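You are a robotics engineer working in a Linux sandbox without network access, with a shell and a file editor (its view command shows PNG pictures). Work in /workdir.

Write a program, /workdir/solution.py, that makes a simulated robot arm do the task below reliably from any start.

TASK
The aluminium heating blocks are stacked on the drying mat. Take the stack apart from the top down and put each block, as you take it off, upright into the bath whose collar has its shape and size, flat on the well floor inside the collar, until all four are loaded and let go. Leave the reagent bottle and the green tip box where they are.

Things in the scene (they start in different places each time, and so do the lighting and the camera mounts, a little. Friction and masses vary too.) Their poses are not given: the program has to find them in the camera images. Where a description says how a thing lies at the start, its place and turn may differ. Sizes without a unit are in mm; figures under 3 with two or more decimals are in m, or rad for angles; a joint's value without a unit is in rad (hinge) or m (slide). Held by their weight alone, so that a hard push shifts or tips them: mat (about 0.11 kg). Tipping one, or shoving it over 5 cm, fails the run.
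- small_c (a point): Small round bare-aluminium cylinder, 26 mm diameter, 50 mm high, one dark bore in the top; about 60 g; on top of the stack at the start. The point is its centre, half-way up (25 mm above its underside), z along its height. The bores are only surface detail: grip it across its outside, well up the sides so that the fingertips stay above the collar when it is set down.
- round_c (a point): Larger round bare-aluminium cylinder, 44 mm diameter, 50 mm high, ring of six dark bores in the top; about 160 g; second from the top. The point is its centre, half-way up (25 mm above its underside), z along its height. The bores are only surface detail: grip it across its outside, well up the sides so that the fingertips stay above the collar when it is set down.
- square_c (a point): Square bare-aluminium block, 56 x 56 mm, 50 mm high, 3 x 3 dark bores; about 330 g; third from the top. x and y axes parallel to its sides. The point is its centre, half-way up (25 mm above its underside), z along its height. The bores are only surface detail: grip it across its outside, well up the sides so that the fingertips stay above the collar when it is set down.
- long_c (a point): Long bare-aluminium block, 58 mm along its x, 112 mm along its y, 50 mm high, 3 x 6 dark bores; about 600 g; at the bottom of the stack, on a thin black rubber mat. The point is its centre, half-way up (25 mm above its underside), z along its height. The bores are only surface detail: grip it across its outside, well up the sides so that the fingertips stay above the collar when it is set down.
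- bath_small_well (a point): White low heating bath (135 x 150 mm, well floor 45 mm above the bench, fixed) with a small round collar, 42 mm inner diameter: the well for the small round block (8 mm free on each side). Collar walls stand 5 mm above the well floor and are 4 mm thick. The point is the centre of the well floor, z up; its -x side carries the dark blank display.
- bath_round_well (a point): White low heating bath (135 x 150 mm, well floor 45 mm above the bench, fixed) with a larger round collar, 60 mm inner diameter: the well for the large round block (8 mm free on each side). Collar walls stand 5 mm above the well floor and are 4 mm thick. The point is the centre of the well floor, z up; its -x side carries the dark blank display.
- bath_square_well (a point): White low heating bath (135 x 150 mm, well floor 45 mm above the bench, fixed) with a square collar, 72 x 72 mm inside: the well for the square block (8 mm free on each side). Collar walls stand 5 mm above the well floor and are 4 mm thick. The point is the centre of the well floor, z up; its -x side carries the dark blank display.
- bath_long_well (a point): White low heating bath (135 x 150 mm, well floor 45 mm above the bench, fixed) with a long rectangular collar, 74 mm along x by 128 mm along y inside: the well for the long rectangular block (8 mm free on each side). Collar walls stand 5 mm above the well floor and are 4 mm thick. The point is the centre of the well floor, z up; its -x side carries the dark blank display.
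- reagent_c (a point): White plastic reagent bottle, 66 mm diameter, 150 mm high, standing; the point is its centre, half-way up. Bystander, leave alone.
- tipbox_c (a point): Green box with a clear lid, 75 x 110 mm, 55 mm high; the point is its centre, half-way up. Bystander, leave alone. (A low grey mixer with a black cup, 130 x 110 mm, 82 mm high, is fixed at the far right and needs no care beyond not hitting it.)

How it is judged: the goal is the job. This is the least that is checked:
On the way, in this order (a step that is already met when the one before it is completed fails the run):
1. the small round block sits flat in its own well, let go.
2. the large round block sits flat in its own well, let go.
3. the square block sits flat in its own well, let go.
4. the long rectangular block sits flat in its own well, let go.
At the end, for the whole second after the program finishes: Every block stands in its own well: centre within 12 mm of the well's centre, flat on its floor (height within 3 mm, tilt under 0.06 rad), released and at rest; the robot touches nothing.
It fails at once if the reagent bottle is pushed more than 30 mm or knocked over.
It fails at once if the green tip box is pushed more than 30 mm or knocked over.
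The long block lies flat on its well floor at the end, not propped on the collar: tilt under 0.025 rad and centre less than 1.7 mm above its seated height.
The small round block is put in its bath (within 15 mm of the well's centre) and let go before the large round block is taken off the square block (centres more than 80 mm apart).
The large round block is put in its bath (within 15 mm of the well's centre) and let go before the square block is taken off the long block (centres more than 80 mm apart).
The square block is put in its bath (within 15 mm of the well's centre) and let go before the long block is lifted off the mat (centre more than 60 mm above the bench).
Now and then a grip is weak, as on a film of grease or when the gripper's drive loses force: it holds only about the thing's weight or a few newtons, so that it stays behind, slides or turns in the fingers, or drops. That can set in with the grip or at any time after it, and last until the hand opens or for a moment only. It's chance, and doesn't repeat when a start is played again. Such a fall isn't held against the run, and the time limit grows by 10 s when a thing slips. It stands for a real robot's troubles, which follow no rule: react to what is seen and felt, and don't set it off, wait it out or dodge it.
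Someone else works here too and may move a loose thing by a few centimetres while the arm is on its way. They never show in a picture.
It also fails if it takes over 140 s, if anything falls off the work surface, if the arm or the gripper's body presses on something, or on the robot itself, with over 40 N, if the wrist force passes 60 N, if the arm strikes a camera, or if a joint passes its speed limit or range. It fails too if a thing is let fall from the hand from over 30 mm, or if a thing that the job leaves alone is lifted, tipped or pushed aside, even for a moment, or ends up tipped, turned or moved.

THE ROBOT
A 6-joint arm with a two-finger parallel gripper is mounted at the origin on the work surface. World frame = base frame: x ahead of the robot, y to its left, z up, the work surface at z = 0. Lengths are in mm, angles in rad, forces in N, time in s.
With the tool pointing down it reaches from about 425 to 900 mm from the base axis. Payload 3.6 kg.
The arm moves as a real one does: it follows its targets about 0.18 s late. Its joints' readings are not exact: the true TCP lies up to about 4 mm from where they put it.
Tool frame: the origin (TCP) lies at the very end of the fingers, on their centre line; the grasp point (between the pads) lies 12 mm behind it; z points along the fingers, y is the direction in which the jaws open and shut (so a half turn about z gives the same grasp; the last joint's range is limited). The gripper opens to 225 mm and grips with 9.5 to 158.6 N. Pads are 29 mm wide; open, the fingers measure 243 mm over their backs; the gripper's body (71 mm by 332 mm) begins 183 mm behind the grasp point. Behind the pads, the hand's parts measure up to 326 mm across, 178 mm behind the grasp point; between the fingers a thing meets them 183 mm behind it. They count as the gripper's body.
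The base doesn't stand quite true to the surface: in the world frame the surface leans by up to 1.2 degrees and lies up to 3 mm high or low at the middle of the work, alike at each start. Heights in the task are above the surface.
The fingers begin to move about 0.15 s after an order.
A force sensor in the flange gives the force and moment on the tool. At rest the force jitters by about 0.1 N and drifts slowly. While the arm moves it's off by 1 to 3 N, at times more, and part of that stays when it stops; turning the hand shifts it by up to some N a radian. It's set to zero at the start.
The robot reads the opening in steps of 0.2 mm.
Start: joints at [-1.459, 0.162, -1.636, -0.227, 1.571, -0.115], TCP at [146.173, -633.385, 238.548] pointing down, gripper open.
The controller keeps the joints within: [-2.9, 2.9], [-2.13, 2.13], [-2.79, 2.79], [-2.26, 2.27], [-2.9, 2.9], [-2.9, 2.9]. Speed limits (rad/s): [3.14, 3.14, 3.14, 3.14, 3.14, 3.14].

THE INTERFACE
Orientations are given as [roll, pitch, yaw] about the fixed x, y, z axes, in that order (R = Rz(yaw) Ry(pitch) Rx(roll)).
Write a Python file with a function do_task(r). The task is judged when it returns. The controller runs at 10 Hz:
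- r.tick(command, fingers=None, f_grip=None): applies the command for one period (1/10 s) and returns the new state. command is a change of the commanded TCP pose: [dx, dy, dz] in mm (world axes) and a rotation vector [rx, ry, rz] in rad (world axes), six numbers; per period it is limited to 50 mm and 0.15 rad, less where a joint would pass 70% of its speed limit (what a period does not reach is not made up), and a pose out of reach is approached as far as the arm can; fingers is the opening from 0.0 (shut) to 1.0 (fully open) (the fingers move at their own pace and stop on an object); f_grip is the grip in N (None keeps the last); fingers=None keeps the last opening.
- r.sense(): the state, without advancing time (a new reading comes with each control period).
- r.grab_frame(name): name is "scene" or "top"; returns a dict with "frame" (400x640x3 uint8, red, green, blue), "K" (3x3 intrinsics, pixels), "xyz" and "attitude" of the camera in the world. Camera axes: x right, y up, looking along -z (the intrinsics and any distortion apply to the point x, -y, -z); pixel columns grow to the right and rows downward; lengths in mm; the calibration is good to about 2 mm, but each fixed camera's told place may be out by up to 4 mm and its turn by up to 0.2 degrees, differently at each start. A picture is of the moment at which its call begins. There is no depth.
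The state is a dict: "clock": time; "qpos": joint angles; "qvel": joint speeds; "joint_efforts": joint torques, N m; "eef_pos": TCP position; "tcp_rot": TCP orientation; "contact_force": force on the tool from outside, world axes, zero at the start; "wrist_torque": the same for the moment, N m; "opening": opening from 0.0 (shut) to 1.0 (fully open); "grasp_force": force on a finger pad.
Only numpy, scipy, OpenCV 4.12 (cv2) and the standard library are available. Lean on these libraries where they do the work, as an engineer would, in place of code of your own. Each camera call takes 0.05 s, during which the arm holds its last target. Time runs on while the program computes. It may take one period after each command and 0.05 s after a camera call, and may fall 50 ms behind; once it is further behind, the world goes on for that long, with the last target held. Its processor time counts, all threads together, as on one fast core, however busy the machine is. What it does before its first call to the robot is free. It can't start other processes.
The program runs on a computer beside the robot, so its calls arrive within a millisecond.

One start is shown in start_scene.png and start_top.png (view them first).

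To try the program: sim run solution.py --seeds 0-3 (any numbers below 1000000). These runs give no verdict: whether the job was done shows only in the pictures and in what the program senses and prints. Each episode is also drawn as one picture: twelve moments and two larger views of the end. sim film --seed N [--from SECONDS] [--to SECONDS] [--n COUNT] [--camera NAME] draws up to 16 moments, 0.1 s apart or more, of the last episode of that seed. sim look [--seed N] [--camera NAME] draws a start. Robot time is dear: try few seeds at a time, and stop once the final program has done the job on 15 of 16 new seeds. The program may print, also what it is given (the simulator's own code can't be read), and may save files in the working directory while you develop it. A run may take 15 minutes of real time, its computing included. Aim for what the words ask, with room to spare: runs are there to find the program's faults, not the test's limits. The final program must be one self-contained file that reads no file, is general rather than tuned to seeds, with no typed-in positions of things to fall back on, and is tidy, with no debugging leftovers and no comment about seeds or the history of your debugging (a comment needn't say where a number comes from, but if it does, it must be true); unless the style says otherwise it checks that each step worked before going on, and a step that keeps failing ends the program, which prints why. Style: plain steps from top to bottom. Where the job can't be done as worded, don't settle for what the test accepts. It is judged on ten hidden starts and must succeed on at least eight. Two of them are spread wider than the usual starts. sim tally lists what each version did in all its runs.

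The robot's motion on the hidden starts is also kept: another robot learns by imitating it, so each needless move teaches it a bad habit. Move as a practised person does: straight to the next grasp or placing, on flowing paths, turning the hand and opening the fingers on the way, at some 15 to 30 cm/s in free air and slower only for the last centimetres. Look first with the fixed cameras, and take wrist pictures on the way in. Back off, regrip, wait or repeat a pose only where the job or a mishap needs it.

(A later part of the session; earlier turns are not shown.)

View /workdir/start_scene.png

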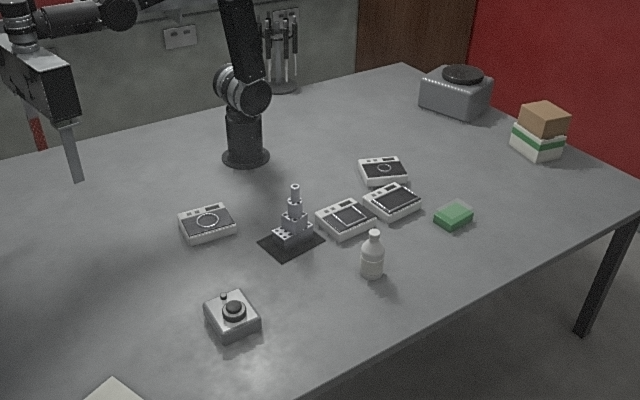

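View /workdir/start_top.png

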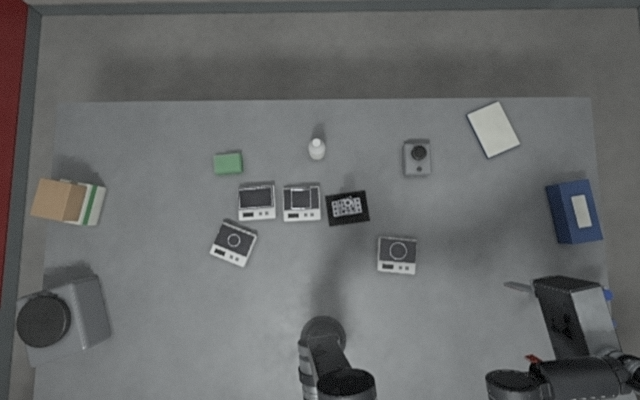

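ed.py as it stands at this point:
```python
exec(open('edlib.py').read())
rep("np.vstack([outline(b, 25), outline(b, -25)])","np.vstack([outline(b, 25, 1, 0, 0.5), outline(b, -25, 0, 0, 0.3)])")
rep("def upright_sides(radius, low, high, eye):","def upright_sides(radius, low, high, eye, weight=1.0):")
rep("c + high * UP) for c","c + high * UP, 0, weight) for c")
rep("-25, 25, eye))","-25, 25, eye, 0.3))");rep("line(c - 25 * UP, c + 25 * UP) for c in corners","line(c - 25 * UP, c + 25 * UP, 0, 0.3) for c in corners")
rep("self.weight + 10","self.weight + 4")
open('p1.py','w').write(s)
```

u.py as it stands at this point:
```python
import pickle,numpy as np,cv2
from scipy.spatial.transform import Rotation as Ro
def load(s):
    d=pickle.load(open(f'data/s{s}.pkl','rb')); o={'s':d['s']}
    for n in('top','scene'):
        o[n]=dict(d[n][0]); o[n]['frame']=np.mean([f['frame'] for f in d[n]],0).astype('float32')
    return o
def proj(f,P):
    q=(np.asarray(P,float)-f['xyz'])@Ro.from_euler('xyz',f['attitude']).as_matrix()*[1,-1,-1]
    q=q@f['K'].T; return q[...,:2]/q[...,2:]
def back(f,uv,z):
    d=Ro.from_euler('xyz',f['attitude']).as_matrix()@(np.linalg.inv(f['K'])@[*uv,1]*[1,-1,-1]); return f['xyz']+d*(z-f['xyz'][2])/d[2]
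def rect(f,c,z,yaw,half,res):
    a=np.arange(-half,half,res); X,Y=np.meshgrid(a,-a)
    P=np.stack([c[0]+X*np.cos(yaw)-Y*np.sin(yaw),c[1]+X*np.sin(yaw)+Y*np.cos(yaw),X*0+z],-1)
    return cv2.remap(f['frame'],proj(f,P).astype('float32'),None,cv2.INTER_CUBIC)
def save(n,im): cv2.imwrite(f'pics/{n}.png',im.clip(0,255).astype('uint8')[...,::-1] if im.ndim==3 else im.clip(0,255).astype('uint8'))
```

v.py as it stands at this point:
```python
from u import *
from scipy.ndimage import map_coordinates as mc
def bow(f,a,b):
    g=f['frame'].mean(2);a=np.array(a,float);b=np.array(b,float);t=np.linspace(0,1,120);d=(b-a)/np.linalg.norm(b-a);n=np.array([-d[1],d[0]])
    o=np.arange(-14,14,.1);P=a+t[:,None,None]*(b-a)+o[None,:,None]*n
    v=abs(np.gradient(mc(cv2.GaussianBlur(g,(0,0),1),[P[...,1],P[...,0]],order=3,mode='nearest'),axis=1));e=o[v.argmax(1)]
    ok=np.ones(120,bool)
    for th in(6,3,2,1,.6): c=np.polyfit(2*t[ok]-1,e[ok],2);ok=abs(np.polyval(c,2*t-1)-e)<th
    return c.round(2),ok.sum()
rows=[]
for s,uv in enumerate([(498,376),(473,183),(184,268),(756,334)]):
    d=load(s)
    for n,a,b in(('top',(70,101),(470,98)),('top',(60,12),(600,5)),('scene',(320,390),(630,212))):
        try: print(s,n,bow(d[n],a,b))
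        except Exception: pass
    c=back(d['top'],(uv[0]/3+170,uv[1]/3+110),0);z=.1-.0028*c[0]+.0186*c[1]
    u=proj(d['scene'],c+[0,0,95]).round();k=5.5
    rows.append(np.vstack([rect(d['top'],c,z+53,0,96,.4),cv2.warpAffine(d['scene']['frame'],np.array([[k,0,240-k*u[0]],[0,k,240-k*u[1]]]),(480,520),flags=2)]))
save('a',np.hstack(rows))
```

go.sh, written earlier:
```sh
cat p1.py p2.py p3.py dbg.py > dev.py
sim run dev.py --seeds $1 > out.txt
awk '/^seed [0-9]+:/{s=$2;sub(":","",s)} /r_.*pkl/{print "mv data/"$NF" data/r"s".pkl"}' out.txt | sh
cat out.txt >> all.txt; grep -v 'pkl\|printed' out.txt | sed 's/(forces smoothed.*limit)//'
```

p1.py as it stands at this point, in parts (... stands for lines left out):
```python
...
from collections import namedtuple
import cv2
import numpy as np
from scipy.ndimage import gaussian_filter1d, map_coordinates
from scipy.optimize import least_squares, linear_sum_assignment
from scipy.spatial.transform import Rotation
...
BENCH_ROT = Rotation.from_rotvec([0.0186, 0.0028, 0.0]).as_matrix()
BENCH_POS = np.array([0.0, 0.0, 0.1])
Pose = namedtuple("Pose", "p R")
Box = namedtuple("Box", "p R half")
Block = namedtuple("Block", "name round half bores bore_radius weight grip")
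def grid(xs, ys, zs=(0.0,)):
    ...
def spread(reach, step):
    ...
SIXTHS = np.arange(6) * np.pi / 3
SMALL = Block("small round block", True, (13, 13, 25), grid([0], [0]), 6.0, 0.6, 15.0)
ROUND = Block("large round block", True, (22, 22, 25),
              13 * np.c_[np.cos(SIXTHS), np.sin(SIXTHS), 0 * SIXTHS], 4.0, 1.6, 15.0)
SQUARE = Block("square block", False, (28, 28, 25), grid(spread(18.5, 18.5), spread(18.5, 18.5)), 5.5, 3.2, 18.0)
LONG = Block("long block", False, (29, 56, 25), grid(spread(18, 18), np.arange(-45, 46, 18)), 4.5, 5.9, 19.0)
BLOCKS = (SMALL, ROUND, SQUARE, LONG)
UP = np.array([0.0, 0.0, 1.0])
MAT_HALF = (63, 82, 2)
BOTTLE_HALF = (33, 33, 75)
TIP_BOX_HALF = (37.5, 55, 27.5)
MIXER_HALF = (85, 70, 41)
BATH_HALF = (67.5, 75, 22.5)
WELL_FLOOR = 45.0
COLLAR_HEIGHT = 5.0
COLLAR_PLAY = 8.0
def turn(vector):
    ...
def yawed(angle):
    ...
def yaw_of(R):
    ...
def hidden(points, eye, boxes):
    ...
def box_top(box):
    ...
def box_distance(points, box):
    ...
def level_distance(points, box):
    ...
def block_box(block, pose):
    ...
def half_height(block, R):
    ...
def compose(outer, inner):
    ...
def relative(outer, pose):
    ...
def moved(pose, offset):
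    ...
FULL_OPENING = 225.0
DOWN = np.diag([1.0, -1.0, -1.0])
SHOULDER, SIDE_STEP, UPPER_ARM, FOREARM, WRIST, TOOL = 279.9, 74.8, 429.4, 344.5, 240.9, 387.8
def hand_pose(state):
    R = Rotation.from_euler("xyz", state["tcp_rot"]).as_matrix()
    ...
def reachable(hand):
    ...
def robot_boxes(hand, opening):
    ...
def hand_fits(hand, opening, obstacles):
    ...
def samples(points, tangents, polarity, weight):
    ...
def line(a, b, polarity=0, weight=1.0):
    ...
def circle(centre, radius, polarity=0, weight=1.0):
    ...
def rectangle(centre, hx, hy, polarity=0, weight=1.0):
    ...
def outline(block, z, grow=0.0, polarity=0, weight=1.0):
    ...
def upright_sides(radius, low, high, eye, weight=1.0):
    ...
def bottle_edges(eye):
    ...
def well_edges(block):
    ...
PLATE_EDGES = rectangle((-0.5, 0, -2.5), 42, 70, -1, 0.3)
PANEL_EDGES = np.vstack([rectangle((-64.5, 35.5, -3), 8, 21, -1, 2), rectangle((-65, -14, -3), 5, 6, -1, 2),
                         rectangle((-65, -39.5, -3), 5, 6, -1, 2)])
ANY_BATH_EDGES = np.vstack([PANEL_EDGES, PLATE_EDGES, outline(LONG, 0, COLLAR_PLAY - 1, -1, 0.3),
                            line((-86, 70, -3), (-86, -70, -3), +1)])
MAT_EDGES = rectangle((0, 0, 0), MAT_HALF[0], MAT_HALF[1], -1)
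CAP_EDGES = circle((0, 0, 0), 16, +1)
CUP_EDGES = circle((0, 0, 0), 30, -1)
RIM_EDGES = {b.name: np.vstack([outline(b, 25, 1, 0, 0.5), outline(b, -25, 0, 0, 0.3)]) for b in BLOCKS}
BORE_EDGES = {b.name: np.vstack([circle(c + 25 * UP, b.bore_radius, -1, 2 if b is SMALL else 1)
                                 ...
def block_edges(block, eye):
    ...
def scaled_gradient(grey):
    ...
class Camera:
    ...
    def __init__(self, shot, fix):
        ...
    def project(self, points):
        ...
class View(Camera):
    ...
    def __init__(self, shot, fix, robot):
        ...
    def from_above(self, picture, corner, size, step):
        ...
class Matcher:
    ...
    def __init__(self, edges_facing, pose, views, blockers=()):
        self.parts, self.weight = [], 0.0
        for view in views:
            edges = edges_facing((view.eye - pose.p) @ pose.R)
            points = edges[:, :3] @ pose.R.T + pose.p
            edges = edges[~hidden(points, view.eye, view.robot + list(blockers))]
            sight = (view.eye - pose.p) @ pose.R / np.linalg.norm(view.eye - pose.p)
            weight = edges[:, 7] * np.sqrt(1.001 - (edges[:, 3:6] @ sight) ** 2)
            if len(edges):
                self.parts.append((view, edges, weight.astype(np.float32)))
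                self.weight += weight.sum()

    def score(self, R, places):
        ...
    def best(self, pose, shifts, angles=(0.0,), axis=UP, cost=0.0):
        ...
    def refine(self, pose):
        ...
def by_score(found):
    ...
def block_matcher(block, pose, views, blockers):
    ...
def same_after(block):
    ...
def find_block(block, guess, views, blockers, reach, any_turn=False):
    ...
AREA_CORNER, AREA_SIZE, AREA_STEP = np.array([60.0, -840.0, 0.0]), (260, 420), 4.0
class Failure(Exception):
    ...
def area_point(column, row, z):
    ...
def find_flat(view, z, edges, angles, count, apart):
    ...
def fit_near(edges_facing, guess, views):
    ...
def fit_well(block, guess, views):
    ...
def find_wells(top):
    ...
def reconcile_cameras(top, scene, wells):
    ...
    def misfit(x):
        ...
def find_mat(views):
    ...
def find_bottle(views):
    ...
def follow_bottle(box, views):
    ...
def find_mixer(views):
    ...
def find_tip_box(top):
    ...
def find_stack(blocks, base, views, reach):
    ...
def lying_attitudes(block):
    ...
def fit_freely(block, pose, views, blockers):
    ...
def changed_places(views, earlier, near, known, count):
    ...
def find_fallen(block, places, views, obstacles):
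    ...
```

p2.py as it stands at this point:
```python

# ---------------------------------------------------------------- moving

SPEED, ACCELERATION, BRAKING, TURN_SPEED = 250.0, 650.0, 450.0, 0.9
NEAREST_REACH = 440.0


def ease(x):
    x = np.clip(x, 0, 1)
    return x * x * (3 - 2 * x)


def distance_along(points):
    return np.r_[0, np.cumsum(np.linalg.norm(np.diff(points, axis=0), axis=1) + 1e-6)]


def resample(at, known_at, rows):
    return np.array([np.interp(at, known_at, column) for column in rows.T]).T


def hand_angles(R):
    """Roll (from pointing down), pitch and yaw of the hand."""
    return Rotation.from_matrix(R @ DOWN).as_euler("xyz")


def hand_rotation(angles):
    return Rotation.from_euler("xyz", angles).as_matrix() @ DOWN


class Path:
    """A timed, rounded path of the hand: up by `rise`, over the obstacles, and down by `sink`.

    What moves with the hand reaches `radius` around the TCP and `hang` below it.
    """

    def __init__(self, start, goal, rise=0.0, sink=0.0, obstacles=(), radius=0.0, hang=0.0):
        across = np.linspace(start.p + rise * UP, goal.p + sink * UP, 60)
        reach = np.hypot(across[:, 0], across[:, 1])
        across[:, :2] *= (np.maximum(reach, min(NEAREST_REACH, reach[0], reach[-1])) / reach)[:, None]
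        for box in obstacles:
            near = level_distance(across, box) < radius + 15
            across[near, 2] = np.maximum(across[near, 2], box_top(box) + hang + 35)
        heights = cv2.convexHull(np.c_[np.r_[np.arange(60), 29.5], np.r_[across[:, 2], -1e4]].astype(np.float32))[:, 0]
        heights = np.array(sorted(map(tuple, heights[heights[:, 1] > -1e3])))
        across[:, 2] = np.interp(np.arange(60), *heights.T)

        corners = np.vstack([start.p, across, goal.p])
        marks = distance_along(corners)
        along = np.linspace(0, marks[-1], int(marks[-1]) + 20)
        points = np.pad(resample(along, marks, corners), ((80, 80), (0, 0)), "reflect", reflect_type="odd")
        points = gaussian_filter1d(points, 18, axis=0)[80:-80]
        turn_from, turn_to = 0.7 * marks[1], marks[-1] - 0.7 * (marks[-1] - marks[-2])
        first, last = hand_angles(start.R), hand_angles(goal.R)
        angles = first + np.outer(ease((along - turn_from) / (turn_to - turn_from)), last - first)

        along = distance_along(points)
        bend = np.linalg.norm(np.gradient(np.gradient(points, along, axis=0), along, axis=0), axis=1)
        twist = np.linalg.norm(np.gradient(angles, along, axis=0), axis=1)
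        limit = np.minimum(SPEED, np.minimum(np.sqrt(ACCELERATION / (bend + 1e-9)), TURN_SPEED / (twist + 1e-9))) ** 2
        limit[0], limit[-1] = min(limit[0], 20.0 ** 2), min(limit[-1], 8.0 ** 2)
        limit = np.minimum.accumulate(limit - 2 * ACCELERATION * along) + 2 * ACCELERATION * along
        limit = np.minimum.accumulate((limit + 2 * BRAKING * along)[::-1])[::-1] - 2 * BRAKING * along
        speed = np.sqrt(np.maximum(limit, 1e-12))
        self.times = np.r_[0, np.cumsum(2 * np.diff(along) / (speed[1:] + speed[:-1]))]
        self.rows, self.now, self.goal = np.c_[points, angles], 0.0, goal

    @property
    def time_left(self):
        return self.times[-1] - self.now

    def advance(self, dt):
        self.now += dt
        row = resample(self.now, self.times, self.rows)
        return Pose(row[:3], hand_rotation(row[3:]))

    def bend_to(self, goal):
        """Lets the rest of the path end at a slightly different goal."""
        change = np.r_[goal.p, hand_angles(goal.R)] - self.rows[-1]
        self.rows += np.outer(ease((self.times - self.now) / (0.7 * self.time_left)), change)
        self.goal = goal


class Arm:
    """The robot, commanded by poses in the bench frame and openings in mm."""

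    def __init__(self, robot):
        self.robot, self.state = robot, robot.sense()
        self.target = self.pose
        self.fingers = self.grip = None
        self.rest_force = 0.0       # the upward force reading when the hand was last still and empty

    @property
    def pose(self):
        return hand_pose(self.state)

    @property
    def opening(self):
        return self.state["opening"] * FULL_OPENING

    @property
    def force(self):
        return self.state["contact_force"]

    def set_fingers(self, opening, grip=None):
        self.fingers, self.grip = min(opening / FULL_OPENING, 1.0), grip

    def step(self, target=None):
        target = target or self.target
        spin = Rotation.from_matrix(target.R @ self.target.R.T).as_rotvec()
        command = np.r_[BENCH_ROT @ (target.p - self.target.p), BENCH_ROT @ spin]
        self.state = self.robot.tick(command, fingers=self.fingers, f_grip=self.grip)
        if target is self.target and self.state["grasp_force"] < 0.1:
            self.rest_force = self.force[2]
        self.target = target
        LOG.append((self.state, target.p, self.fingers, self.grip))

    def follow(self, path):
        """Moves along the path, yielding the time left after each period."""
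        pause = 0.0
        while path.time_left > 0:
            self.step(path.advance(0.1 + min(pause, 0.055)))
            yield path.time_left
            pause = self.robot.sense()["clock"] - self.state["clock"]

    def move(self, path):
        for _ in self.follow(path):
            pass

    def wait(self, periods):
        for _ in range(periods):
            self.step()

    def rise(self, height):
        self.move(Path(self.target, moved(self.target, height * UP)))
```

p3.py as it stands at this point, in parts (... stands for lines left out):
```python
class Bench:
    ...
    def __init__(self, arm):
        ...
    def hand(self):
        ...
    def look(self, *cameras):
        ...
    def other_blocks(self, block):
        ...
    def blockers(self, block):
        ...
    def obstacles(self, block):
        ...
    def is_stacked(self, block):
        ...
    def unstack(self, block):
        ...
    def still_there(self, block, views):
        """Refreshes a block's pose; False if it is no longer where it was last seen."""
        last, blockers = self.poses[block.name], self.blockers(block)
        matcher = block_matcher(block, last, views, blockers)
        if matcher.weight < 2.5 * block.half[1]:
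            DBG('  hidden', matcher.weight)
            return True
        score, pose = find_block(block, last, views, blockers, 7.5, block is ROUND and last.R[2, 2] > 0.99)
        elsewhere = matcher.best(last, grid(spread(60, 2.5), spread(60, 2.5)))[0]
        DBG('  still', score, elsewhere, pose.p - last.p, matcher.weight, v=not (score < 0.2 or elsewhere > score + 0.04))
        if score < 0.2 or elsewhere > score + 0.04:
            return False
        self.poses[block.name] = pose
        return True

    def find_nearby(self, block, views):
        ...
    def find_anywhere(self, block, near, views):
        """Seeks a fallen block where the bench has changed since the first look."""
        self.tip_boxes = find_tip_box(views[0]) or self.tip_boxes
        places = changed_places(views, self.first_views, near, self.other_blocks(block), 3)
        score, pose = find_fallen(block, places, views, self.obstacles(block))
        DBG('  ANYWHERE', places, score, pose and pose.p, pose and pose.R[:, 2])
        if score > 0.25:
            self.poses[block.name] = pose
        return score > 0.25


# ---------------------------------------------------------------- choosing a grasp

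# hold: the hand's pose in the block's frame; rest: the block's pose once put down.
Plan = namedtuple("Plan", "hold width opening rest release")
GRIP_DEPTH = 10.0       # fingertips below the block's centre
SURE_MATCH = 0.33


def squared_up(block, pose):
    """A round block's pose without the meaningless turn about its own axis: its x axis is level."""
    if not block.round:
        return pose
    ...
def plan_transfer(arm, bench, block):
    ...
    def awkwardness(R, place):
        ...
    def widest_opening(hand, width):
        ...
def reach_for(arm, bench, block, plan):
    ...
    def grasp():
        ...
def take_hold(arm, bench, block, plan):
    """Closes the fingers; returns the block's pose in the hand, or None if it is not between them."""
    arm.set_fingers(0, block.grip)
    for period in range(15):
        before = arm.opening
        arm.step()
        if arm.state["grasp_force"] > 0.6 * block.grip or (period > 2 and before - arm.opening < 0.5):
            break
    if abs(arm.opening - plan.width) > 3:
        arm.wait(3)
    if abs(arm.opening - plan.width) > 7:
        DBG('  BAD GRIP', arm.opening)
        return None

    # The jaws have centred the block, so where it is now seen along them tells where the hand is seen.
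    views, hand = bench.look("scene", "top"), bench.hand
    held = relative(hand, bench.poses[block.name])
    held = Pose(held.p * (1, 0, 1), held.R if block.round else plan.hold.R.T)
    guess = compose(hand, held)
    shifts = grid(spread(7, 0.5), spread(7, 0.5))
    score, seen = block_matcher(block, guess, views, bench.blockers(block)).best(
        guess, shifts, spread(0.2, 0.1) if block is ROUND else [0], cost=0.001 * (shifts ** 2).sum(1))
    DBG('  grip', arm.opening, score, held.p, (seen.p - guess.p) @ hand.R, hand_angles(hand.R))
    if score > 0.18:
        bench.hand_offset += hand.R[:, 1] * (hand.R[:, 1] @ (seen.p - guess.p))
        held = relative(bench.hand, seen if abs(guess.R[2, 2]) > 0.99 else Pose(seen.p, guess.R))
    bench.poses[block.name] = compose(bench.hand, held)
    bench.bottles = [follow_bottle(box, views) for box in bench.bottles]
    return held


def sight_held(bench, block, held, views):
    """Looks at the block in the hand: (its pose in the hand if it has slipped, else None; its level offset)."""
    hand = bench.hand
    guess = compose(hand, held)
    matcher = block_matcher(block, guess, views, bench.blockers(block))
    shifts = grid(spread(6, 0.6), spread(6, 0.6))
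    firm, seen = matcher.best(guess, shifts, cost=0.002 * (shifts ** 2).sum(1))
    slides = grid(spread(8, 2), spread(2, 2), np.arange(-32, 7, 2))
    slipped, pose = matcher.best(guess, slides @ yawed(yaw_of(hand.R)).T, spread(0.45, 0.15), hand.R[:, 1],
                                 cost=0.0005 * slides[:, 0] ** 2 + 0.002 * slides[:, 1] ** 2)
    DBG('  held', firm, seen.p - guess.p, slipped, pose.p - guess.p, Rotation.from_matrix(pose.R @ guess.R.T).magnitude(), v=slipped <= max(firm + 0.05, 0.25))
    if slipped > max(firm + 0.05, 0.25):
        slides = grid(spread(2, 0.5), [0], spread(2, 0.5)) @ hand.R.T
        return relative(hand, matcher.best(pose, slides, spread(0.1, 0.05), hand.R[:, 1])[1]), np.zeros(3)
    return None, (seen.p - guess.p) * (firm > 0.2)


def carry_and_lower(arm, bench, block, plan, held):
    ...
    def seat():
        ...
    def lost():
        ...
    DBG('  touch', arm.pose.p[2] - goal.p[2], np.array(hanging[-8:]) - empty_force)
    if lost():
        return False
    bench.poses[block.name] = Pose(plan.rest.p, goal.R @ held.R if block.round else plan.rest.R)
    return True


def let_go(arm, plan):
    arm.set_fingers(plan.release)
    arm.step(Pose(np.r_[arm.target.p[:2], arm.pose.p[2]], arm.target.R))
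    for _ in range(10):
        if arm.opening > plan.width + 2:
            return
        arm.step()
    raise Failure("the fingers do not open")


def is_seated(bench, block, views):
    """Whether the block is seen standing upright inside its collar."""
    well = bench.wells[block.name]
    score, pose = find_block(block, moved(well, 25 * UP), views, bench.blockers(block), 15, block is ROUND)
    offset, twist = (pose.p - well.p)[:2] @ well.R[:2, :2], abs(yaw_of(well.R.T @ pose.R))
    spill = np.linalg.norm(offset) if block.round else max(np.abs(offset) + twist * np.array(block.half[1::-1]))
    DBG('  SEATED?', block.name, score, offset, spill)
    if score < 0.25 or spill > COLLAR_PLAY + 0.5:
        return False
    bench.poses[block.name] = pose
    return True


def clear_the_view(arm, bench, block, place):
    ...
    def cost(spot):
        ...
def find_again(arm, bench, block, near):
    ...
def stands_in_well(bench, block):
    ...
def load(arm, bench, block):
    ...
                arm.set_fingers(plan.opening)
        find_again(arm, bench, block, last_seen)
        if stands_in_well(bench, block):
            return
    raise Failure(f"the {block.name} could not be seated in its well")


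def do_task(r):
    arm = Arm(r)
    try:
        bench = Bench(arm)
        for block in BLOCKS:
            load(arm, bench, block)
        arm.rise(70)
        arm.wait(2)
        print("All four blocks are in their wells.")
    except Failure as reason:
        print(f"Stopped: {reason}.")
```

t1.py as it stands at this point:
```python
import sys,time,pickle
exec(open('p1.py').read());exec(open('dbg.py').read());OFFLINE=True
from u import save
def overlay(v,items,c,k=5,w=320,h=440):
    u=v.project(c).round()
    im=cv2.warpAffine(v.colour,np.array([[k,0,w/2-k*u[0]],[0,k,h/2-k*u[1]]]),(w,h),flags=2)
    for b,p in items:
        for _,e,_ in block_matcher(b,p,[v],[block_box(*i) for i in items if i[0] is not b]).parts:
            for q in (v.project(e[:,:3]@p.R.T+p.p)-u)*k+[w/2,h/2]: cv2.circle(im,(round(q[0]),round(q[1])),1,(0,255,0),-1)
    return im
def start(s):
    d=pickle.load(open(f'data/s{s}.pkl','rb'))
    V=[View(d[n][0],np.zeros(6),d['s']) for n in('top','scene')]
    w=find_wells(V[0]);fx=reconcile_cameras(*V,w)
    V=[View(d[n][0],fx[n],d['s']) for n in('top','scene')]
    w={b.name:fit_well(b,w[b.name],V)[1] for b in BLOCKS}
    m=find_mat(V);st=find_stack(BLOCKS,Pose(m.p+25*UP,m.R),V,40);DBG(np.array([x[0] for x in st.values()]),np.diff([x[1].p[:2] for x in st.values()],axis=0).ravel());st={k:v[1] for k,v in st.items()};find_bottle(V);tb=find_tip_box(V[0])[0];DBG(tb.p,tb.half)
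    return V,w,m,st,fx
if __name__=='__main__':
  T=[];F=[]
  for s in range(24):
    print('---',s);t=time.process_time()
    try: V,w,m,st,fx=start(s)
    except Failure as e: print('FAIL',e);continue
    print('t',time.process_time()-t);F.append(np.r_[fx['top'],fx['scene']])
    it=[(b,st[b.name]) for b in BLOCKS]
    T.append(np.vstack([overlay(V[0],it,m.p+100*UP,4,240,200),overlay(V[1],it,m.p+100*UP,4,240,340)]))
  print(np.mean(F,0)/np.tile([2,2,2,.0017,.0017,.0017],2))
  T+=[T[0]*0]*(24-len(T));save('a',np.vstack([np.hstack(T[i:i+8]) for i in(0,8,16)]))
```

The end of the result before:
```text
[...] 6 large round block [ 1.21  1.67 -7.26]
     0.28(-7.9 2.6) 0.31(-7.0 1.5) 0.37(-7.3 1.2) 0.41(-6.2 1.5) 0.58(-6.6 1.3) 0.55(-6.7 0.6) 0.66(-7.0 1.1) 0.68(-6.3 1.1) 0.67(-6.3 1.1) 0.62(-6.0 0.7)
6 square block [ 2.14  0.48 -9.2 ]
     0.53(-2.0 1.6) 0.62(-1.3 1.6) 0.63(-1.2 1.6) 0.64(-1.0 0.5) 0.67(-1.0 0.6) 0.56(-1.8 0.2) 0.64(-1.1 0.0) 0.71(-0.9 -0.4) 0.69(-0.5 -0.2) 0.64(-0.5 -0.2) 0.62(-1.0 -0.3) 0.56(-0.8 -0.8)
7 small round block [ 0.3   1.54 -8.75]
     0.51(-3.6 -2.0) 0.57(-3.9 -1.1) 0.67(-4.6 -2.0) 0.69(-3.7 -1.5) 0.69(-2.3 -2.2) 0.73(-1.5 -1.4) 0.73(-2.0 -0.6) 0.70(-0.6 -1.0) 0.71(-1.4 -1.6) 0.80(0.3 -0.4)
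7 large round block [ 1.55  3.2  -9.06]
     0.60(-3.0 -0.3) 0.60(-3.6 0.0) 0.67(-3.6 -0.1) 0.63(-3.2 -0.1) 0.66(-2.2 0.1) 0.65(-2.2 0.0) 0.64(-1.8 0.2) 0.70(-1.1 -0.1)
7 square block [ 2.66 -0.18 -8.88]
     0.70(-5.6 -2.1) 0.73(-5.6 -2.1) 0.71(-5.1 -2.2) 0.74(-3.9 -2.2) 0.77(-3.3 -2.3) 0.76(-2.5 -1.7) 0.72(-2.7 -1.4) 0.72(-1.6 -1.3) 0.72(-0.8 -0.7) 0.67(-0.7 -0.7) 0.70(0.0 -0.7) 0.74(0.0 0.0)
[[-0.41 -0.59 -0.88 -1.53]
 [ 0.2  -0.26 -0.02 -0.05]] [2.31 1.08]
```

```bash
cd /workdir; cat > ed.py <<'E'
exec(open('edlib.py').read())
rep("self.parts, self.weight = [], 0.0","self.parts, self.weight, self.share_seen = [], 0.0, 0.0")
rep("            edges = edges[~hidden(points, view.eye, view.robot + list(blockers))]\n","""            visible = ~hidden(points, view.eye, view.robot + list(blockers))
            self.share_seen = max(self.share_seen, np.average(visible, weights=edges[:, 7]))
            edges = edges[visible]
""")
open('p1.py','w').write(s)
s=open('p2.py').read()
between("    def step(","        LOG.app",'''    def step(self, target=None):
        """One control period towards a target, within what the controller accepts at once."""
        if target is None and self.state["grasp_force"] < 0.1:
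            self.rest_force = self.force[2]
        target = target or self.target
        shift = capped(target.p - self.target.p, 45)
        spin = capped(Rotation.from_matrix(target.R @ self.target.R.T).as_rotvec(), 0.14)
        self.state = self.robot.tick(np.r_[BENCH_ROT @ shift, BENCH_ROT @ spin], fingers=self.fingers, f_grip=self.grip)
        self.target = Pose(self.target.p + shift, turn(spin) @ self.target.R)
''')
rep("def distance_along",'''def capped(vector, length):
    return vector * min(1, length / (np.linalg.norm(vector) + 1e-12))


def distance_along''')
open('p2.py','w').write(s)
s=open('p3.py').read()
rep("matcher.weight < 2.5 * block.half[1]","matcher.share_seen < 0.4");rep("DBG('  hidden', matcher.weight)","DBG('  hidden', matcher.share_seen, v=True)")
rep("score < 0.2 or elsewhere > score + 0.04","score < 0.25 or elsewhere > score + 0.04");rep("pose.p - last.p, matcher.weight,","pose.p - last.p, matcher.share_seen,")
rep("SURE_MATCH = 0.33","SURE_MATCH = 0.4");rep("if score > 0.18:","if score > 0.25:");rep("score < 0.25 or spill","score < 0.3 or spill")
between("def sight_held","def let_go",'''def sight_held(bench, block, held, drift):
    """Looks at the block in the hand: (its pose in the hand if it has slipped, else None; its level offset)."""
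    hand = moved(bench.hand, drift)
    guess, jaw_axis = compose(hand, held), hand.R[:, 1]
    matcher = block_matcher(block, guess, bench.look("scene"), bench.blockers(block))
    if matcher.share_seen < 0.25:
        return None, np.zeros(3)
    shifts = grid(spread(6, 0.6), spread(6, 0.6))
    firm, seen = matcher.best(guess, shifts, cost=0.002 * (shifts ** 2).sum(1))

    def slip(drops, swings):
        slides = grid(spread(8, 2), spread(2, 2), -drops)
        return matcher.best(guess, slides @ yawed(yaw_of(hand.R)).T, swings, jaw_axis,
                            cost=0.0008 * slides[:, 0] ** 2 + 0.002 * slides[:, 1] ** 2)

    least_swing = min(7 / block.half[1], 0.25)
    slid = slip(np.arange(3, 33, 1.5), [0])
    swung = slip(np.arange(0, 30, 2), least_swing * np.array([-2, -1, 1, 2]))
    DBG('  held', firm, seen.p - guess.p, slid[0], slid[1].p - guess.p, swung[0], v=not(swung[0] > max(firm + .1, slid[0] + .1, .4) or slid[0] > max(firm + .04, .35)))
    fine = grid(spread(2, 0.5), [0], spread(2, 0.5)) @ hand.R.T
    if swung[0] > max(firm + 0.1, slid[0] + 0.1, 0.4):
        return relative(hand, matcher.best(swung[1], fine, spread(0.12, 0.04), jaw_axis)[1]), np.zeros(3)
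    if slid[0] > max(firm + 0.04, 0.35):
        return relative(hand, matcher.best(slid[1], fine)[1]), np.zeros(3)
    return None, (seen.p - guess.p) * (firm > 0.3)


def seating_pose(bench, plan, held, drift):
    """The hand's pose with the block standing in its place, allowing for how it sits in the fingers."""
    swing = np.arcsin(np.cross(held.R[:, 2], plan.hold.R[2])[1])
    R = plan.rest.R @ plan.hold.R @ turn([0, np.clip(swing, -0.6, 0.6) if abs(swing) > 0.08 else 0, 0])
    return Pose(plan.rest.p - R @ held.p - bench.hand_offset - drift, R)


def is_lost(arm, plan):
    return arm.opening < plan.width - 8


def carry(arm, bench, block, plan, held):
    """Carries the block to just above its place, watching it in the fingers.

    Returns the hand's pose at which it should touch down, or None if it is lost on the way.
    """
    start, drift = arm.pose.p, np.zeros(3)      # drift: the change in the hand's offset along the way
    hover = 3.5 if bench.is_stacked(block) else 8.0
    tilted = plan.hold.R[2, 2] > -0.95
    path = Path(arm.target, moved(seating_pose(bench, plan, held, drift), hover * UP), 55, 45,
                bench.obstacles(block), np.hypot(*block.half[:2]) + (200 if tilted else 10), 30 + held.p[2])
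    for period, time_left in enumerate(arm.follow(path)):
        if is_lost(arm, plan):
            return None
        if time_left < 0.6 and arm.force[2] - arm.rest_force > 8:
            break
        if time_left <= 0 or (time_left > 0.15 and period % (2 if time_left < 1.5 else 4) == 1 and period > 1):
            slipped, offset = sight_held(bench, block, held, drift)
            drift = capped(drift + 0.5 * offset, 2 + np.linalg.norm(arm.pose.p - start) / 150)
            if slipped:
                held, hover = slipped, 8.0
            if time_left > 0:
                path.bend_to(moved(seating_pose(bench, plan, held, drift), hover * UP))
            elif slipped:
                arm.move(Path(arm.target, moved(seating_pose(bench, plan, held, drift), hover * UP)))
    DBG('  drift', drift)
    return seating_pose(bench, plan, held, drift)


def lower(arm, block, plan, seat):
    """Lowers the block gently until it is felt to stand. False if it is lost."""
    lowest = min(seat.p[2], compose(plan.rest, plan.hold).p[2]) - (1 if plan.hold.R[2, 2] < -0.95 else 4)
    height, hanging = arm.target.p[2], [arm.force[2]]
    while arm.pose.p[2] > lowest and height > lowest - 6 and arm.force[2] - arm.rest_force < 6:
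        if is_lost(arm, plan):
            return False
        if len(hanging) > 3 and arm.force[2] - np.median(hanging) > block.weight + 2:
            break
        height -= 0.8
        arm.step(Pose(np.r_[seat.p[:2], height], seat.R))
        hanging.append(arm.force[2])
    DBG('  touch', arm.pose.p[2] - seat.p[2], np.array(hanging[-4:]) - arm.rest_force)
    return not is_lost(arm, plan)


''')
between("def load(","def do_task",'''def transfer(arm, bench, block):
    """One try at taking a block to its well. Returns None if it is seated, else where to look for it."""
    plan = plan_transfer(arm, bench, block)
    if not reach_for(arm, bench, block, plan):
        return bench.poses[block.name].p

    held = take_hold(arm, bench, block, plan)
    if held is None:
        arm.set_fingers(max(plan.opening, arm.opening + 15))
        arm.wait(4)
        arm.rise(60)
        return bench.poses[block.name].p

    seat = carry(arm, bench, block, plan, held)
    if seat is None or not lower(arm, block, plan, seat):
        print(f"The {block.name} has slipped from the fingers.")
        arm.set_fingers(plan.opening)
        return arm.pose.p

    let_go(arm, plan)
    bench.unstack(block)
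    if not is_seated(bench, block, bench.look("scene", "top")):
        arm.rise(60)
        return plan.rest.p
    return None


def load(arm, bench, block):
    """Takes one block to its well, starting over after a mishap."""
    for _ in range(7):
        astray = transfer(arm, bench, block)
        if astray is None:
            return
        find_again(arm, bench, block, astray)
        if stands_in_well(bench, block):
            return
    raise Failure(f"the {block.name} could not be seated in its well")


''')
rep("DBG('  grip', arm.opening, score, held.p, (seen.p - guess.p) @ hand.R, hand_angles(hand.R))","DBG('  grip', arm.opening, score, (seen.p - guess.p) @ hand.R, hand_angles(hand.R))")
open('p3.py','w').write(s)
E
python3 ed.py; sed -i "s/np.zeros(6),d\['s'\]/np.zeros(6),[]/;s/fx\[n\],d\['s'\]/fx[n],[]/" t1.py; python3 t1.py | grep -v 'baths\|recon\|^t \|27.5'| tr '\n' ' ' | sed 's/---/\n/g'; sh go.sh 8-13
```

```text
seed 8: ran (35.01 s, 0.86 s of it while the program computed)
  peaks : {'wrist_N': 13.8, 'joint_speed': 0.21}
    recon 1.41 0.11
    3.86   grip 25.68 0.52 [-0.    0.71  0.  ] [-0.   -0.   -0.79]
    7.21   drift [ 2.92 -4.37  0.  ]
    7.96   touch -0.03 [-0.09  0.07 -0.13  4.34]
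    8.16   SEATED? small round block 0.55 [1.22 1.47] 1.91
    12.11   grip 43.65 0.57 [-1.06  2.47 -0.  ] [-0.   -0.   -0.79]
    14.71   drift [ 1.5 -0.9  0. ]
    15.46   touch -0.0 [-1.32 -1.28 -1.59  3.5 ]
    15.66   SEATED? large round block 0.62 [ 2.35 -0.56] 2.42
    18.86   grip 56.2 0.5 [ 0.49 -1.5   0.  ] [ 0.   -0.   -1.58]
    23.16   drift [4.8 0.9 0. ]
    23.91   touch 0.01 [-3.09 -2.7  -2.85  2.64]
    24.11   SEATED? square block 0.35 [1.04 0.61] 1.25
    29.16   grip 58.13 0.73 [-0.5   0.02 -0.  ] [ 0.   -0.   -1.61]
    31.76   drift [ 3.  -2.7  0. ]
    32.51   touch 0.93 [-5.59 -5.61  0.86 11.38]
    32.71   SEATED? long block 0.64 [2.4  0.15] 2.82
    All four blocks are in their wells.
seed 9: ran (32.94 s, 1.24 s of it while the program computed)
  peaks : {'wrist_N': 12.4, 'joint_speed': 0.28}
    recon 0.87 0.1
    5.50   grip 25.68 0.39 [-0.16 -4.71  0.  ] [ 0.   -0.   -1.05]
    7.95   drift [-3.96 -0.02  0.  ]
    8.70   touch -0.04 [-1.09 -0.62 -0.65  4.6 ]
    8.90   SEATED? small round block 0.76 [ 1.1  -0.99] 1.48
    12.05   grip 43.65 0.48 [0.62 0.93 0.  ] [-0.   -0.   -1.05]
    14.05   drift [-0.6  0.3  0. ]
    14.80   touch -0.05 [-1.66 -1.2  -1.21  5.3 ]
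    15.00   SEATED? large round block 0.44 [0.48 1.34] 1.42
    17.75   grip 56.0 0.62 [ 0.14 -0.48  0.  ] [ 0.   -0.   -1.28]
    The square block has slipped from the fingers.
    18.75   NEARBY [(0.59, array([-6.1, -1.7,  0. ])), (0.64, array([-6.53, -1.61, -0.  ]))]
    20.64   grip 56.0 0.6 [0. 0. 0.] [ 0.   -0.   -1.31]
    23.09   drift [-1.8  0.3  0. ]
    23.94   touch -0.02 [-3.84 -4.14  0.09  8.99]
    24.14   SEATED? square block 0.61 [ 0.29 -2.44] 2.79
    27.29   grip 57.94 0.73 [0.21 0.68 0.  ] [ 0.   -0.   -1.08]
    29.89   drift [ 3.66 -2.35  0.  ]
    30.44   touch 1.7 [-6.28 -6.12 -6.68  3.3 ]
    30.64   SEATED? long block 0.45 [1.33 2.56] 2.71
    All four blocks are in their wells.
seed 10: stopped at 66.18 s: the program stopped with an error, or used up its computing time (66.18 s, 4.03 s of it while the program computed)
  peaks : {'wrist_N': 43.92, 'joint_speed': 0.39}
    Traceback (most recent call last):
      File "/workdir/dev.py", line 1139, in do_task
        pickle.dump((LOG, PICS, INFO), open('/workdir/data/' + n, 'wb'))
        ~~~~~~~~~~~^^^^^^^^^^^^^^^^^^^^^^^^^^^^^^^^^^^^^^^^^^^^^^^^^^^^^
    OSError: [Errno 27] File too large
    recon 0.6 0.11
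    4.22   grip 25.68 0.6 [-1.06  0.35 -0.  ] [-0.   -0.   -0.79]
    7.28   drift [2.1 0.  0. ]
    8.03   touch 0.06 [-0.49 -0.24 -0.37  5.46]
    8.22   SEATED? small round block 0.54 [1.46 0.2 ] 1.48
    11.88   grip 43.65 0.65 [0.   0.71 0.  ] [-0.   -0.   -0.79]
    15.97   drift [1.5 1.8 0. ]
    16.73   touch 0.06 [-1.72 -1.87 -1.9   5.01]
    16.93   SEATED? large round block 0.27 [1.72 2.43] 2.97
    19.73   ANYWHERE [array([380.7, 405.3,  70. ]), array([410.7, 381.3,  70. ]), array([374.7, 441.3,  25. ])] 0.45 [388.9 401.9  72. ] [ 0.07 -0.1   0.99]
    22.49   grip 43.84 0.22 [-1.31 -4.09  0.16] [-0.    0.12 -0.93]
    23.69   drift [0. 0. 0.]
    24.54   touch 4.01 [-2.32 -1.91 -1.36  4.39]
    24.74   SEATED? large round block 0.26 [3.88 3.7 ] 5.36
    27.54   ANYWHERE [array([386.7, 405.3,  70. ]), array([416.7, 381.3,  70. ]), array([374.7, 441.3,  25. ])] 0.45 [390.7 402.3  73.4] [ 0.1  -0.11  0.99]
    30.29   grip 45.58 0.25 [-0.05 -2.83  0.  ] [-0.    0.15 -0.8 ]
    31.49   drift [0. 0. 0.]
    32.14   touch 5.39 [-1.87 -1.82 -2.62  2.43]
    32.34   SEATED? large round block 0.25 [1.97 1.15] 2.28
    35.14   ANYWHERE [array([386.7, 399.3,  70. ]), array([374.7, 435.3,  25. ]), array([416.7, 375.3,  70. ])] 0.45 [389.1 401.1  72.8] [ 0.09 -0.14  0.99]
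    37.97   grip 43.65 0.25 [-0.72 -1.65  0.12] [ 0.    0.16 -1.  ]
    39.17   drift [0. 0. 0.]
    39.92   touch 5.02 [-2.48 -2.57  0.92  6.44]
    40.12   SEATED? large round block 0.23 [ 2.72 -1.68] 3.2
    42.92   ANYWHERE [array([386.7, 399.3,  70. ]), array([362.7, 429.3,  25. ]), array([416.7, 375.3,  70. ])] 0.42 [388.1 395.7  72. ] [ 0.13 -0.01  0.99]
    45.68   grip 44.42 0.3 [-0.66  1.67  0.18] [-0.06  0.11 -0.6 ]
    46.88   drift [0. 0. 0.]
    47.73   touch 3.77 [-2.23 -2.57 -2.27  1.74]
    47.93   SEATED? large round block 0.26 [2.36 1.3 ] 2.69
    50.73   ANYWHERE [array([386.7, 399.3,  70. ]), array([380.7, 435.3,  25. ]), array([416.7, 375.3,  70. ])] 0.47 [389.3 401.3  73.2] [ 0.09 -0.14  0.99]
    53.50   grip 43.65 0.26 [-0.66 -1.67  0.11] [ 0.    0.16 -0.97]
    54.70   drift [ 0.6 -0.3  0. ]
    55.35   touch 5.54 [-2.14 -2.46 -2.02  3.96]
    55.55   SEATED? large round block 0.26 [ 1.73 -1.8 ] 2.5
    58.35   ANYWHERE [array([386.7, 399.3,  70. ]), array([362.7, 429.3,  25. ]), array([416.7, 375.3,  70. ])] 0.46 [388.9 399.7  72.8] [ 0.05 -0.17  0.98]
    61.13   grip 44.22 0.25 [-1.24 -0.8   0.25] [ 0.05  0.17 -1.  ]
    62.33   drift [0. 0. 0.]
    63.08   touch 4.97 [-2.   -1.91  1.38  4.94]
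    63.28   SEATED? large round block 0.21 [ 1.32 -2.56] 2.88
    66.08   ANYWHERE [array([380.7, 399.3,  70. ]), array([410.7, 375.3,  70. ]), array([374.7, 435.3,  25. ])] 0.43 [387.1 396.5  72. ] [ 0.11 -0.05  0.99]
    Stopped: the large round block could not be seated in its well.
seed 11: ran (34.6 s, 0.9 s of it while the program computed)
  peaks : {'wrist_N': 16.01, 'joint_speed': 0.42}
    recon 0.36 0.06
    6.65   grip 25.68 0.59 [-0.35  2.47 -0.  ] [ 0.   -0.   -0.79]
    9.95   drift [-3.  -1.5  0. ]
    10.70   touch 0.09 [-1.1  -1.23 -1.17  4.68]
    10.90   SEATED? small round block 0.61 [ 0.03 -3.3 ] 3.3
    14.85   grip 43.65 0.43 [-0.35  0.35 -0.  ] [ 0.   -0.   -0.79]
    17.15   drift [-0.9 -1.5  0. ]
    17.90   touch 0.04 [-2.41 -2.05 -1.64  4.98]
    18.10   SEATED? large round block 0.5 [ 2.14 -3.44] 4.05
    21.35   grip 56.78 0.41 [0.95 2.85 0.  ] [-0.    0.   -1.89]
    23.55   drift [ 1.5 -1.8  0. ]
    24.20   touch 1.4 [-4.18 -4.43 -4.29  3.91]
    24.40   SEATED? square block 0.42 [1.24 2.15] 2.29
    27.25   grip 58.71 0.56 [ 0.31 -1.78 -0.  ] [-0.    0.   -1.98]
    31.35   drift [-3.  -0.6  0. ]
    32.10   touch 0.01 [-5.27 -5.54 -5.44  3.39]
    32.30   SEATED? long block 0.75 [ 1.   -1.97] 3.38
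    All four blocks are in their wells.
seed 12: ran (31.43 s, 0.88 s of it while the program computed)
  peaks : {'wrist_N': 12.58, 'joint_speed': 0.33}
    recon 1.35 0.08
    5.73   grip 25.68 0.61 [ 0.   -1.41  0.  ] [ 0.   -0.   -0.79]
    8.68   drift [-1.5 -0.3  0. ]
    9.43   touch 0.0 [-0.65 -0.1  -0.08  5.82]
    9.63   SEATED? small round block 0.66 [-0.01  0.2 ] 0.2
    13.28   grip 43.65 0.5 [ 0.   -0.71  0.  ] [ 0.   -0.   -0.79]
    13.78   held 0.18 [ 6.  -5.4  0. ] 0.49 [ 1.41 -1.41 -7.5 ] 0.48
    15.28   drift [-0.9 -0.6  0. ]
    16.43   touch 1.32 [-1.58 -1.66 -1.38  2.4 ]
    16.63   SEATED? large round block 0.58 [-0.48  0.52] 0.71
    19.58   grip 56.0 0.48 [ 0.2  -2.05  0.  ] [ 0.   -0.   -1.72]
    22.03   drift [-2.1 -0.3  0. ]
    22.78   touch -0.07 [-4.24 -4.7  -4.51  2.87]
    22.98   SEATED? square block 0.62 [ 1.07 -0.39] 1.07
    26.18   grip 57.94 0.67 [0. 0. 0.] [ 0.   -0.   -1.81]
    28.18   drift [ 0.9 -0.3  0. ]
    28.93   touch -0.03 [-6.09 -5.84 -5.78  2.2 ]
    29.13   SEATED? long block 0.65 [0.65 0.27] 0.65
    All four blocks are in their wells.
seed 13: ran (41.23 s, 1.18 s of it while the program computed)
  peaks : {'wrist_N': 14.53, 'joint_speed': 0.29}
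    recon 0.71 0.1
    6.82   grip 25.68 0.5 [ 0.57 -1.98  0.  ] [ 0.   -0.   -1.05]
    9.22   drift [-1.5  0.   0. ]
    9.97   touch 0.04 [-0.75 -0.41 -0.42  3.92]
    10.17   SEATED? small round block 0.65 [ 0.34 -0.68] 0.76
    13.17   grip 43.65 0.31 [ 0.93 -0.62 -0.  ] [ 0.    0.   -1.05]
    16.82   drift [-3.6 -1.2  0. ]
    17.57   touch 0.09 [-2.67 -2.89 -2.22  2.68]
    17.77   SEATED? large round block 0.68 [ 0.18 -1.29] 1.3
    22.12   grip 56.2 0.37 [ 0.3  -1.08  0.  ] [ 0.   -0.   -1.76]
    The square block has slipped from the fingers.
    23.12   NEARBY [(0.47, array([-5.9, -0.9,  0. ])), (0.5, array([-5.86, -1.41, -0.  ]))]
    25.03   grip 56.58 0.37 [0. 0. 0.] [-0.   -0.   -1.79]
    29.23   drift [-3.  0.  0.]
    29.98   touch 0.05 [-3.82 -3.18 -3.3   3.39]
    30.18   SEATED? square block 0.6 [ 0.34 -0.83] 1.53
    35.03   grip 57.94 0.58 [-0.5   0.02 -0.  ] [ 0.   -0.   -1.61]
    37.88   drift [-1.5 -1.2  0. ]
    38.73   touch 0.06 [-7.29 -7.23 -2.28 11.86]
    38.93   SEATED? long block 0.69 [1.61 0.09] 1.61
    All four blocks are in their wells.
seed 8 drawn, picture: /workdir/pics/film_39_8.png
seed 9 drawn, picture: /workdir/pics/film_39_9.png
seed 10 drawn, picture: /workdir/pics/film_39_10.png
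seed 11 drawn, picture: /workdir/pics/film_39_11.png
seed 12 drawn, picture: /workdir/pics/film_39_12.png
seed 13 drawn, picture: /workdir/pics/film_39_13.png
6 run
Traceback (most recent call last):
  File "/workdir/t1.py", line 2, in <module>
    exec(open('p1.py').read());exec(open('dbg.py').read());OFFLINE=True
                               ~~~~^^^^^^^^^^^^^^^^^^^^^^^
  File "<string>", line 9, in <module>
NameError: name 'do_task' is not defined
```

```bash
cd /workdir; wc -l p?.py; ls -la data/r10.pkl; sed -i "s/exec(open('dbg.py').read())/do_task=0;exec(open('dbg.py').read())/" t1.py; python3 t1.py | grep -v 'baths\|recon\|^t \|27.5'| tr '\n' ' ' | sed 's/---/\n/g'
cat > v.py <<'E'
from u import *
import re
b=open('data/r10.pkl','rb').read()
I=[m.end() for m in re.finditer(re.escape((768000).to_bytes(4,'little')),b) if b[m.start()-1] in(0x42,0x96)]
print(len(I))
F=[np.frombuffer(b,np.uint8,768000,i+(4 if b[i-5]==0x96 else 0)).reshape(400,640,3) for i in I[:-1]]
top=[i for i,f in enumerate(F) if abs(f[:60].astype(int)-F[0][:60]).mean()<8];print(top)
d=load(10);row=[]
for n,i in(('scene',top[4]-1),('top',top[4]),('top',top[5]),('scene',top[5]+1)):
    u=proj(d[n],[388,400,85]);k=9;row.append(cv2.warpAffine(F[i],np.array([[k,0,220-k*u[0]],[0,k,220-k*u[1]]]),(440,440),flags=2))
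save('a',np.hstack(row));pickle.dump([F[top[4]],F[top[4]-1],F[top[5]],F[top[5]+1]],open('data/x10.pkl','wb'))
E
python3 v.py
```

View /workdir/pics/a.png

```text
  553 p1.py
  140 p2.py
  426 p3.py
   13 pv.py
 1132 total
-rw-r--r-- 1 agent agent 67108864 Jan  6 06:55 data/r10.pkl

 0 mat [1.34 0.83 0.89 0.67 0.65] [0.72 0.38 0.45 0.73] [-0.7  1.1 -2.1  1.7 -4.4 -3.2] 
 1 mat [1.04 0.82 0.79 0.8  0.76] [0.76 0.46 0.48 0.67] [ 3.  -0.2  0.3  2.5  0.2  1.8] 
 2 mat [1.17 0.72 0.36 0.67 0.42] [0.69 0.43 0.49 0.62] [ 0.6 -2.2  0.  -2.4  0.3 -1.1] 
 3 mat [1.22 0.77 0.63 0.6  0.45] [0.67 0.55 0.53 0.67] [-0.2  1.9  0.6  3.2  0.  -2.7] 
 4 mat [1.26 0.72 0.74 0.72 0.74] [0.69 0.37 0.54 0.72] [-1.4  3.  -0.9 -2.7 -3.5 -0.8] 
 5 mat [1.27 0.53 0.67 0.77 0.79] [0.72 0.32 0.43 0.7 ] [ 3.4 -1.  -0.8  3.6  2.1 -3.2] 
 6 mat [1.27 0.79 0.82 0.8  0.62] [0.68 0.4  0.52 0.67] [ 1.1  0.4 -1.7  1.   3.2 -2.5] 
 7 mat [1.09 0.89 0.52 0.63 0.63] [0.67 0.5  0.54 0.72] [ 1.5  2.3  0.2  1.8  0.9 -3.4] 
 8 mat [1.22 0.8  0.63 0.65 0.3 ] [0.69 0.47 0.5  0.67] [-0.4 -0.6  2.4  2.6  0.3 -1.5] 
 9 mat [1.3  0.76 0.64 0.76 0.61] [0.69 0.38 0.43 0.71] [-4.4 -0.4  1.1 -1.5 -1.2  0.4] 
 10 mat [1.16 0.78 0.83 0.68 0.73] [0.76 0.53 0.59 0.69] [-0.8  2.6  1.3  2.6  2.  -0.5] 
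 11 mat [1.38 0.76 0.72 0.72 0.86] [0.63 0.52 0.54 0.69] [ 0.9 -2.1  2.8  2.3 -3.3 -3. ] 
 12 mat [1.32 0.77 0.49 0.46 0.47] [0.62 0.25 0.51 0.72] [ 5.6  2.7 -2.2  1.8  1.3  2.8] 
 13 mat [1.14 0.82 0.64 0.63 0.73] [0.64 0.42 0.49 0.61] [ 0.   3.3  0.5 -1.   4.1 -0.9] 
 14 mat [1.25 0.57 0.66 0.63 0.33] [0.66 0.43 0.56 0.68] [-1.2 -3.1 -3.7 -1.2  3.  -2.2] 
 15 mat [1.32 0.74 0.69 0.43 0.64] [0.64 0.33 0.47 0.75] [1.2 1.8 2.8 0.7 1.8 0.2] 
 16 mat [1.22 0.68 0.62 0.52 0.67] [0.72 0.44 0.52 0.66] [ 5.   0.7 -2.2 -0.6 -2.1 -0.2] 
 17 mat [1.33 0.79 0.75 0.7  0.72] [0.77 0.49 0.51 0.79] [-0.2  1.7  0.2 -3.   1.4  1.6] 
 18 mat [1.07 0.78 0.89 0.48 0.51] [0.66 0.49 0.51 0.65] [-4.5 -1.1  1.1 -1.3  0.  -1.1] 
 19 mat [1.19 0.63 0.65 0.5  0.7 ] [0.8  0.44 0.61 0.68] [-1.3  0.   1.3  2.9 -4.  -0.4] 
 20 mat [1.38 0.84 0.6  0.3  0.72] [0.67 0.32 0.4  0.76] [-1.7 -1.2  2.5 -1.5  0.8  2.3] 
 21 mat [1.31 0.82 0.77 0.6  0.59] [0.71 0.33 0.47 0.7 ] [-1.5  1.5 -0.6  0.6 -2.1  0.3] 
 22 mat [1.38 0.52 0.57 0.37 0.64] [0.71 0.46 0.54 0.71] [ 1.1 -2.5  0.1 -0.1 -3.5 -0.8] 
 23 mat [1.21 0.76 0.38 0.62 0.55] [0.63 0.45 0.54 0.72] [-1.9 -1.6 -2.8 -2.5 -2.2  1.9] [-0.04  0.06 -0.04  0.07  0.06  0.16 -0.02 -0.05  0.03 -0.2   0.08 -0.12] 87
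[0, 8, 18, 25, 38, 39, 47, 53, 61, 66, 67, 75, 81]
```

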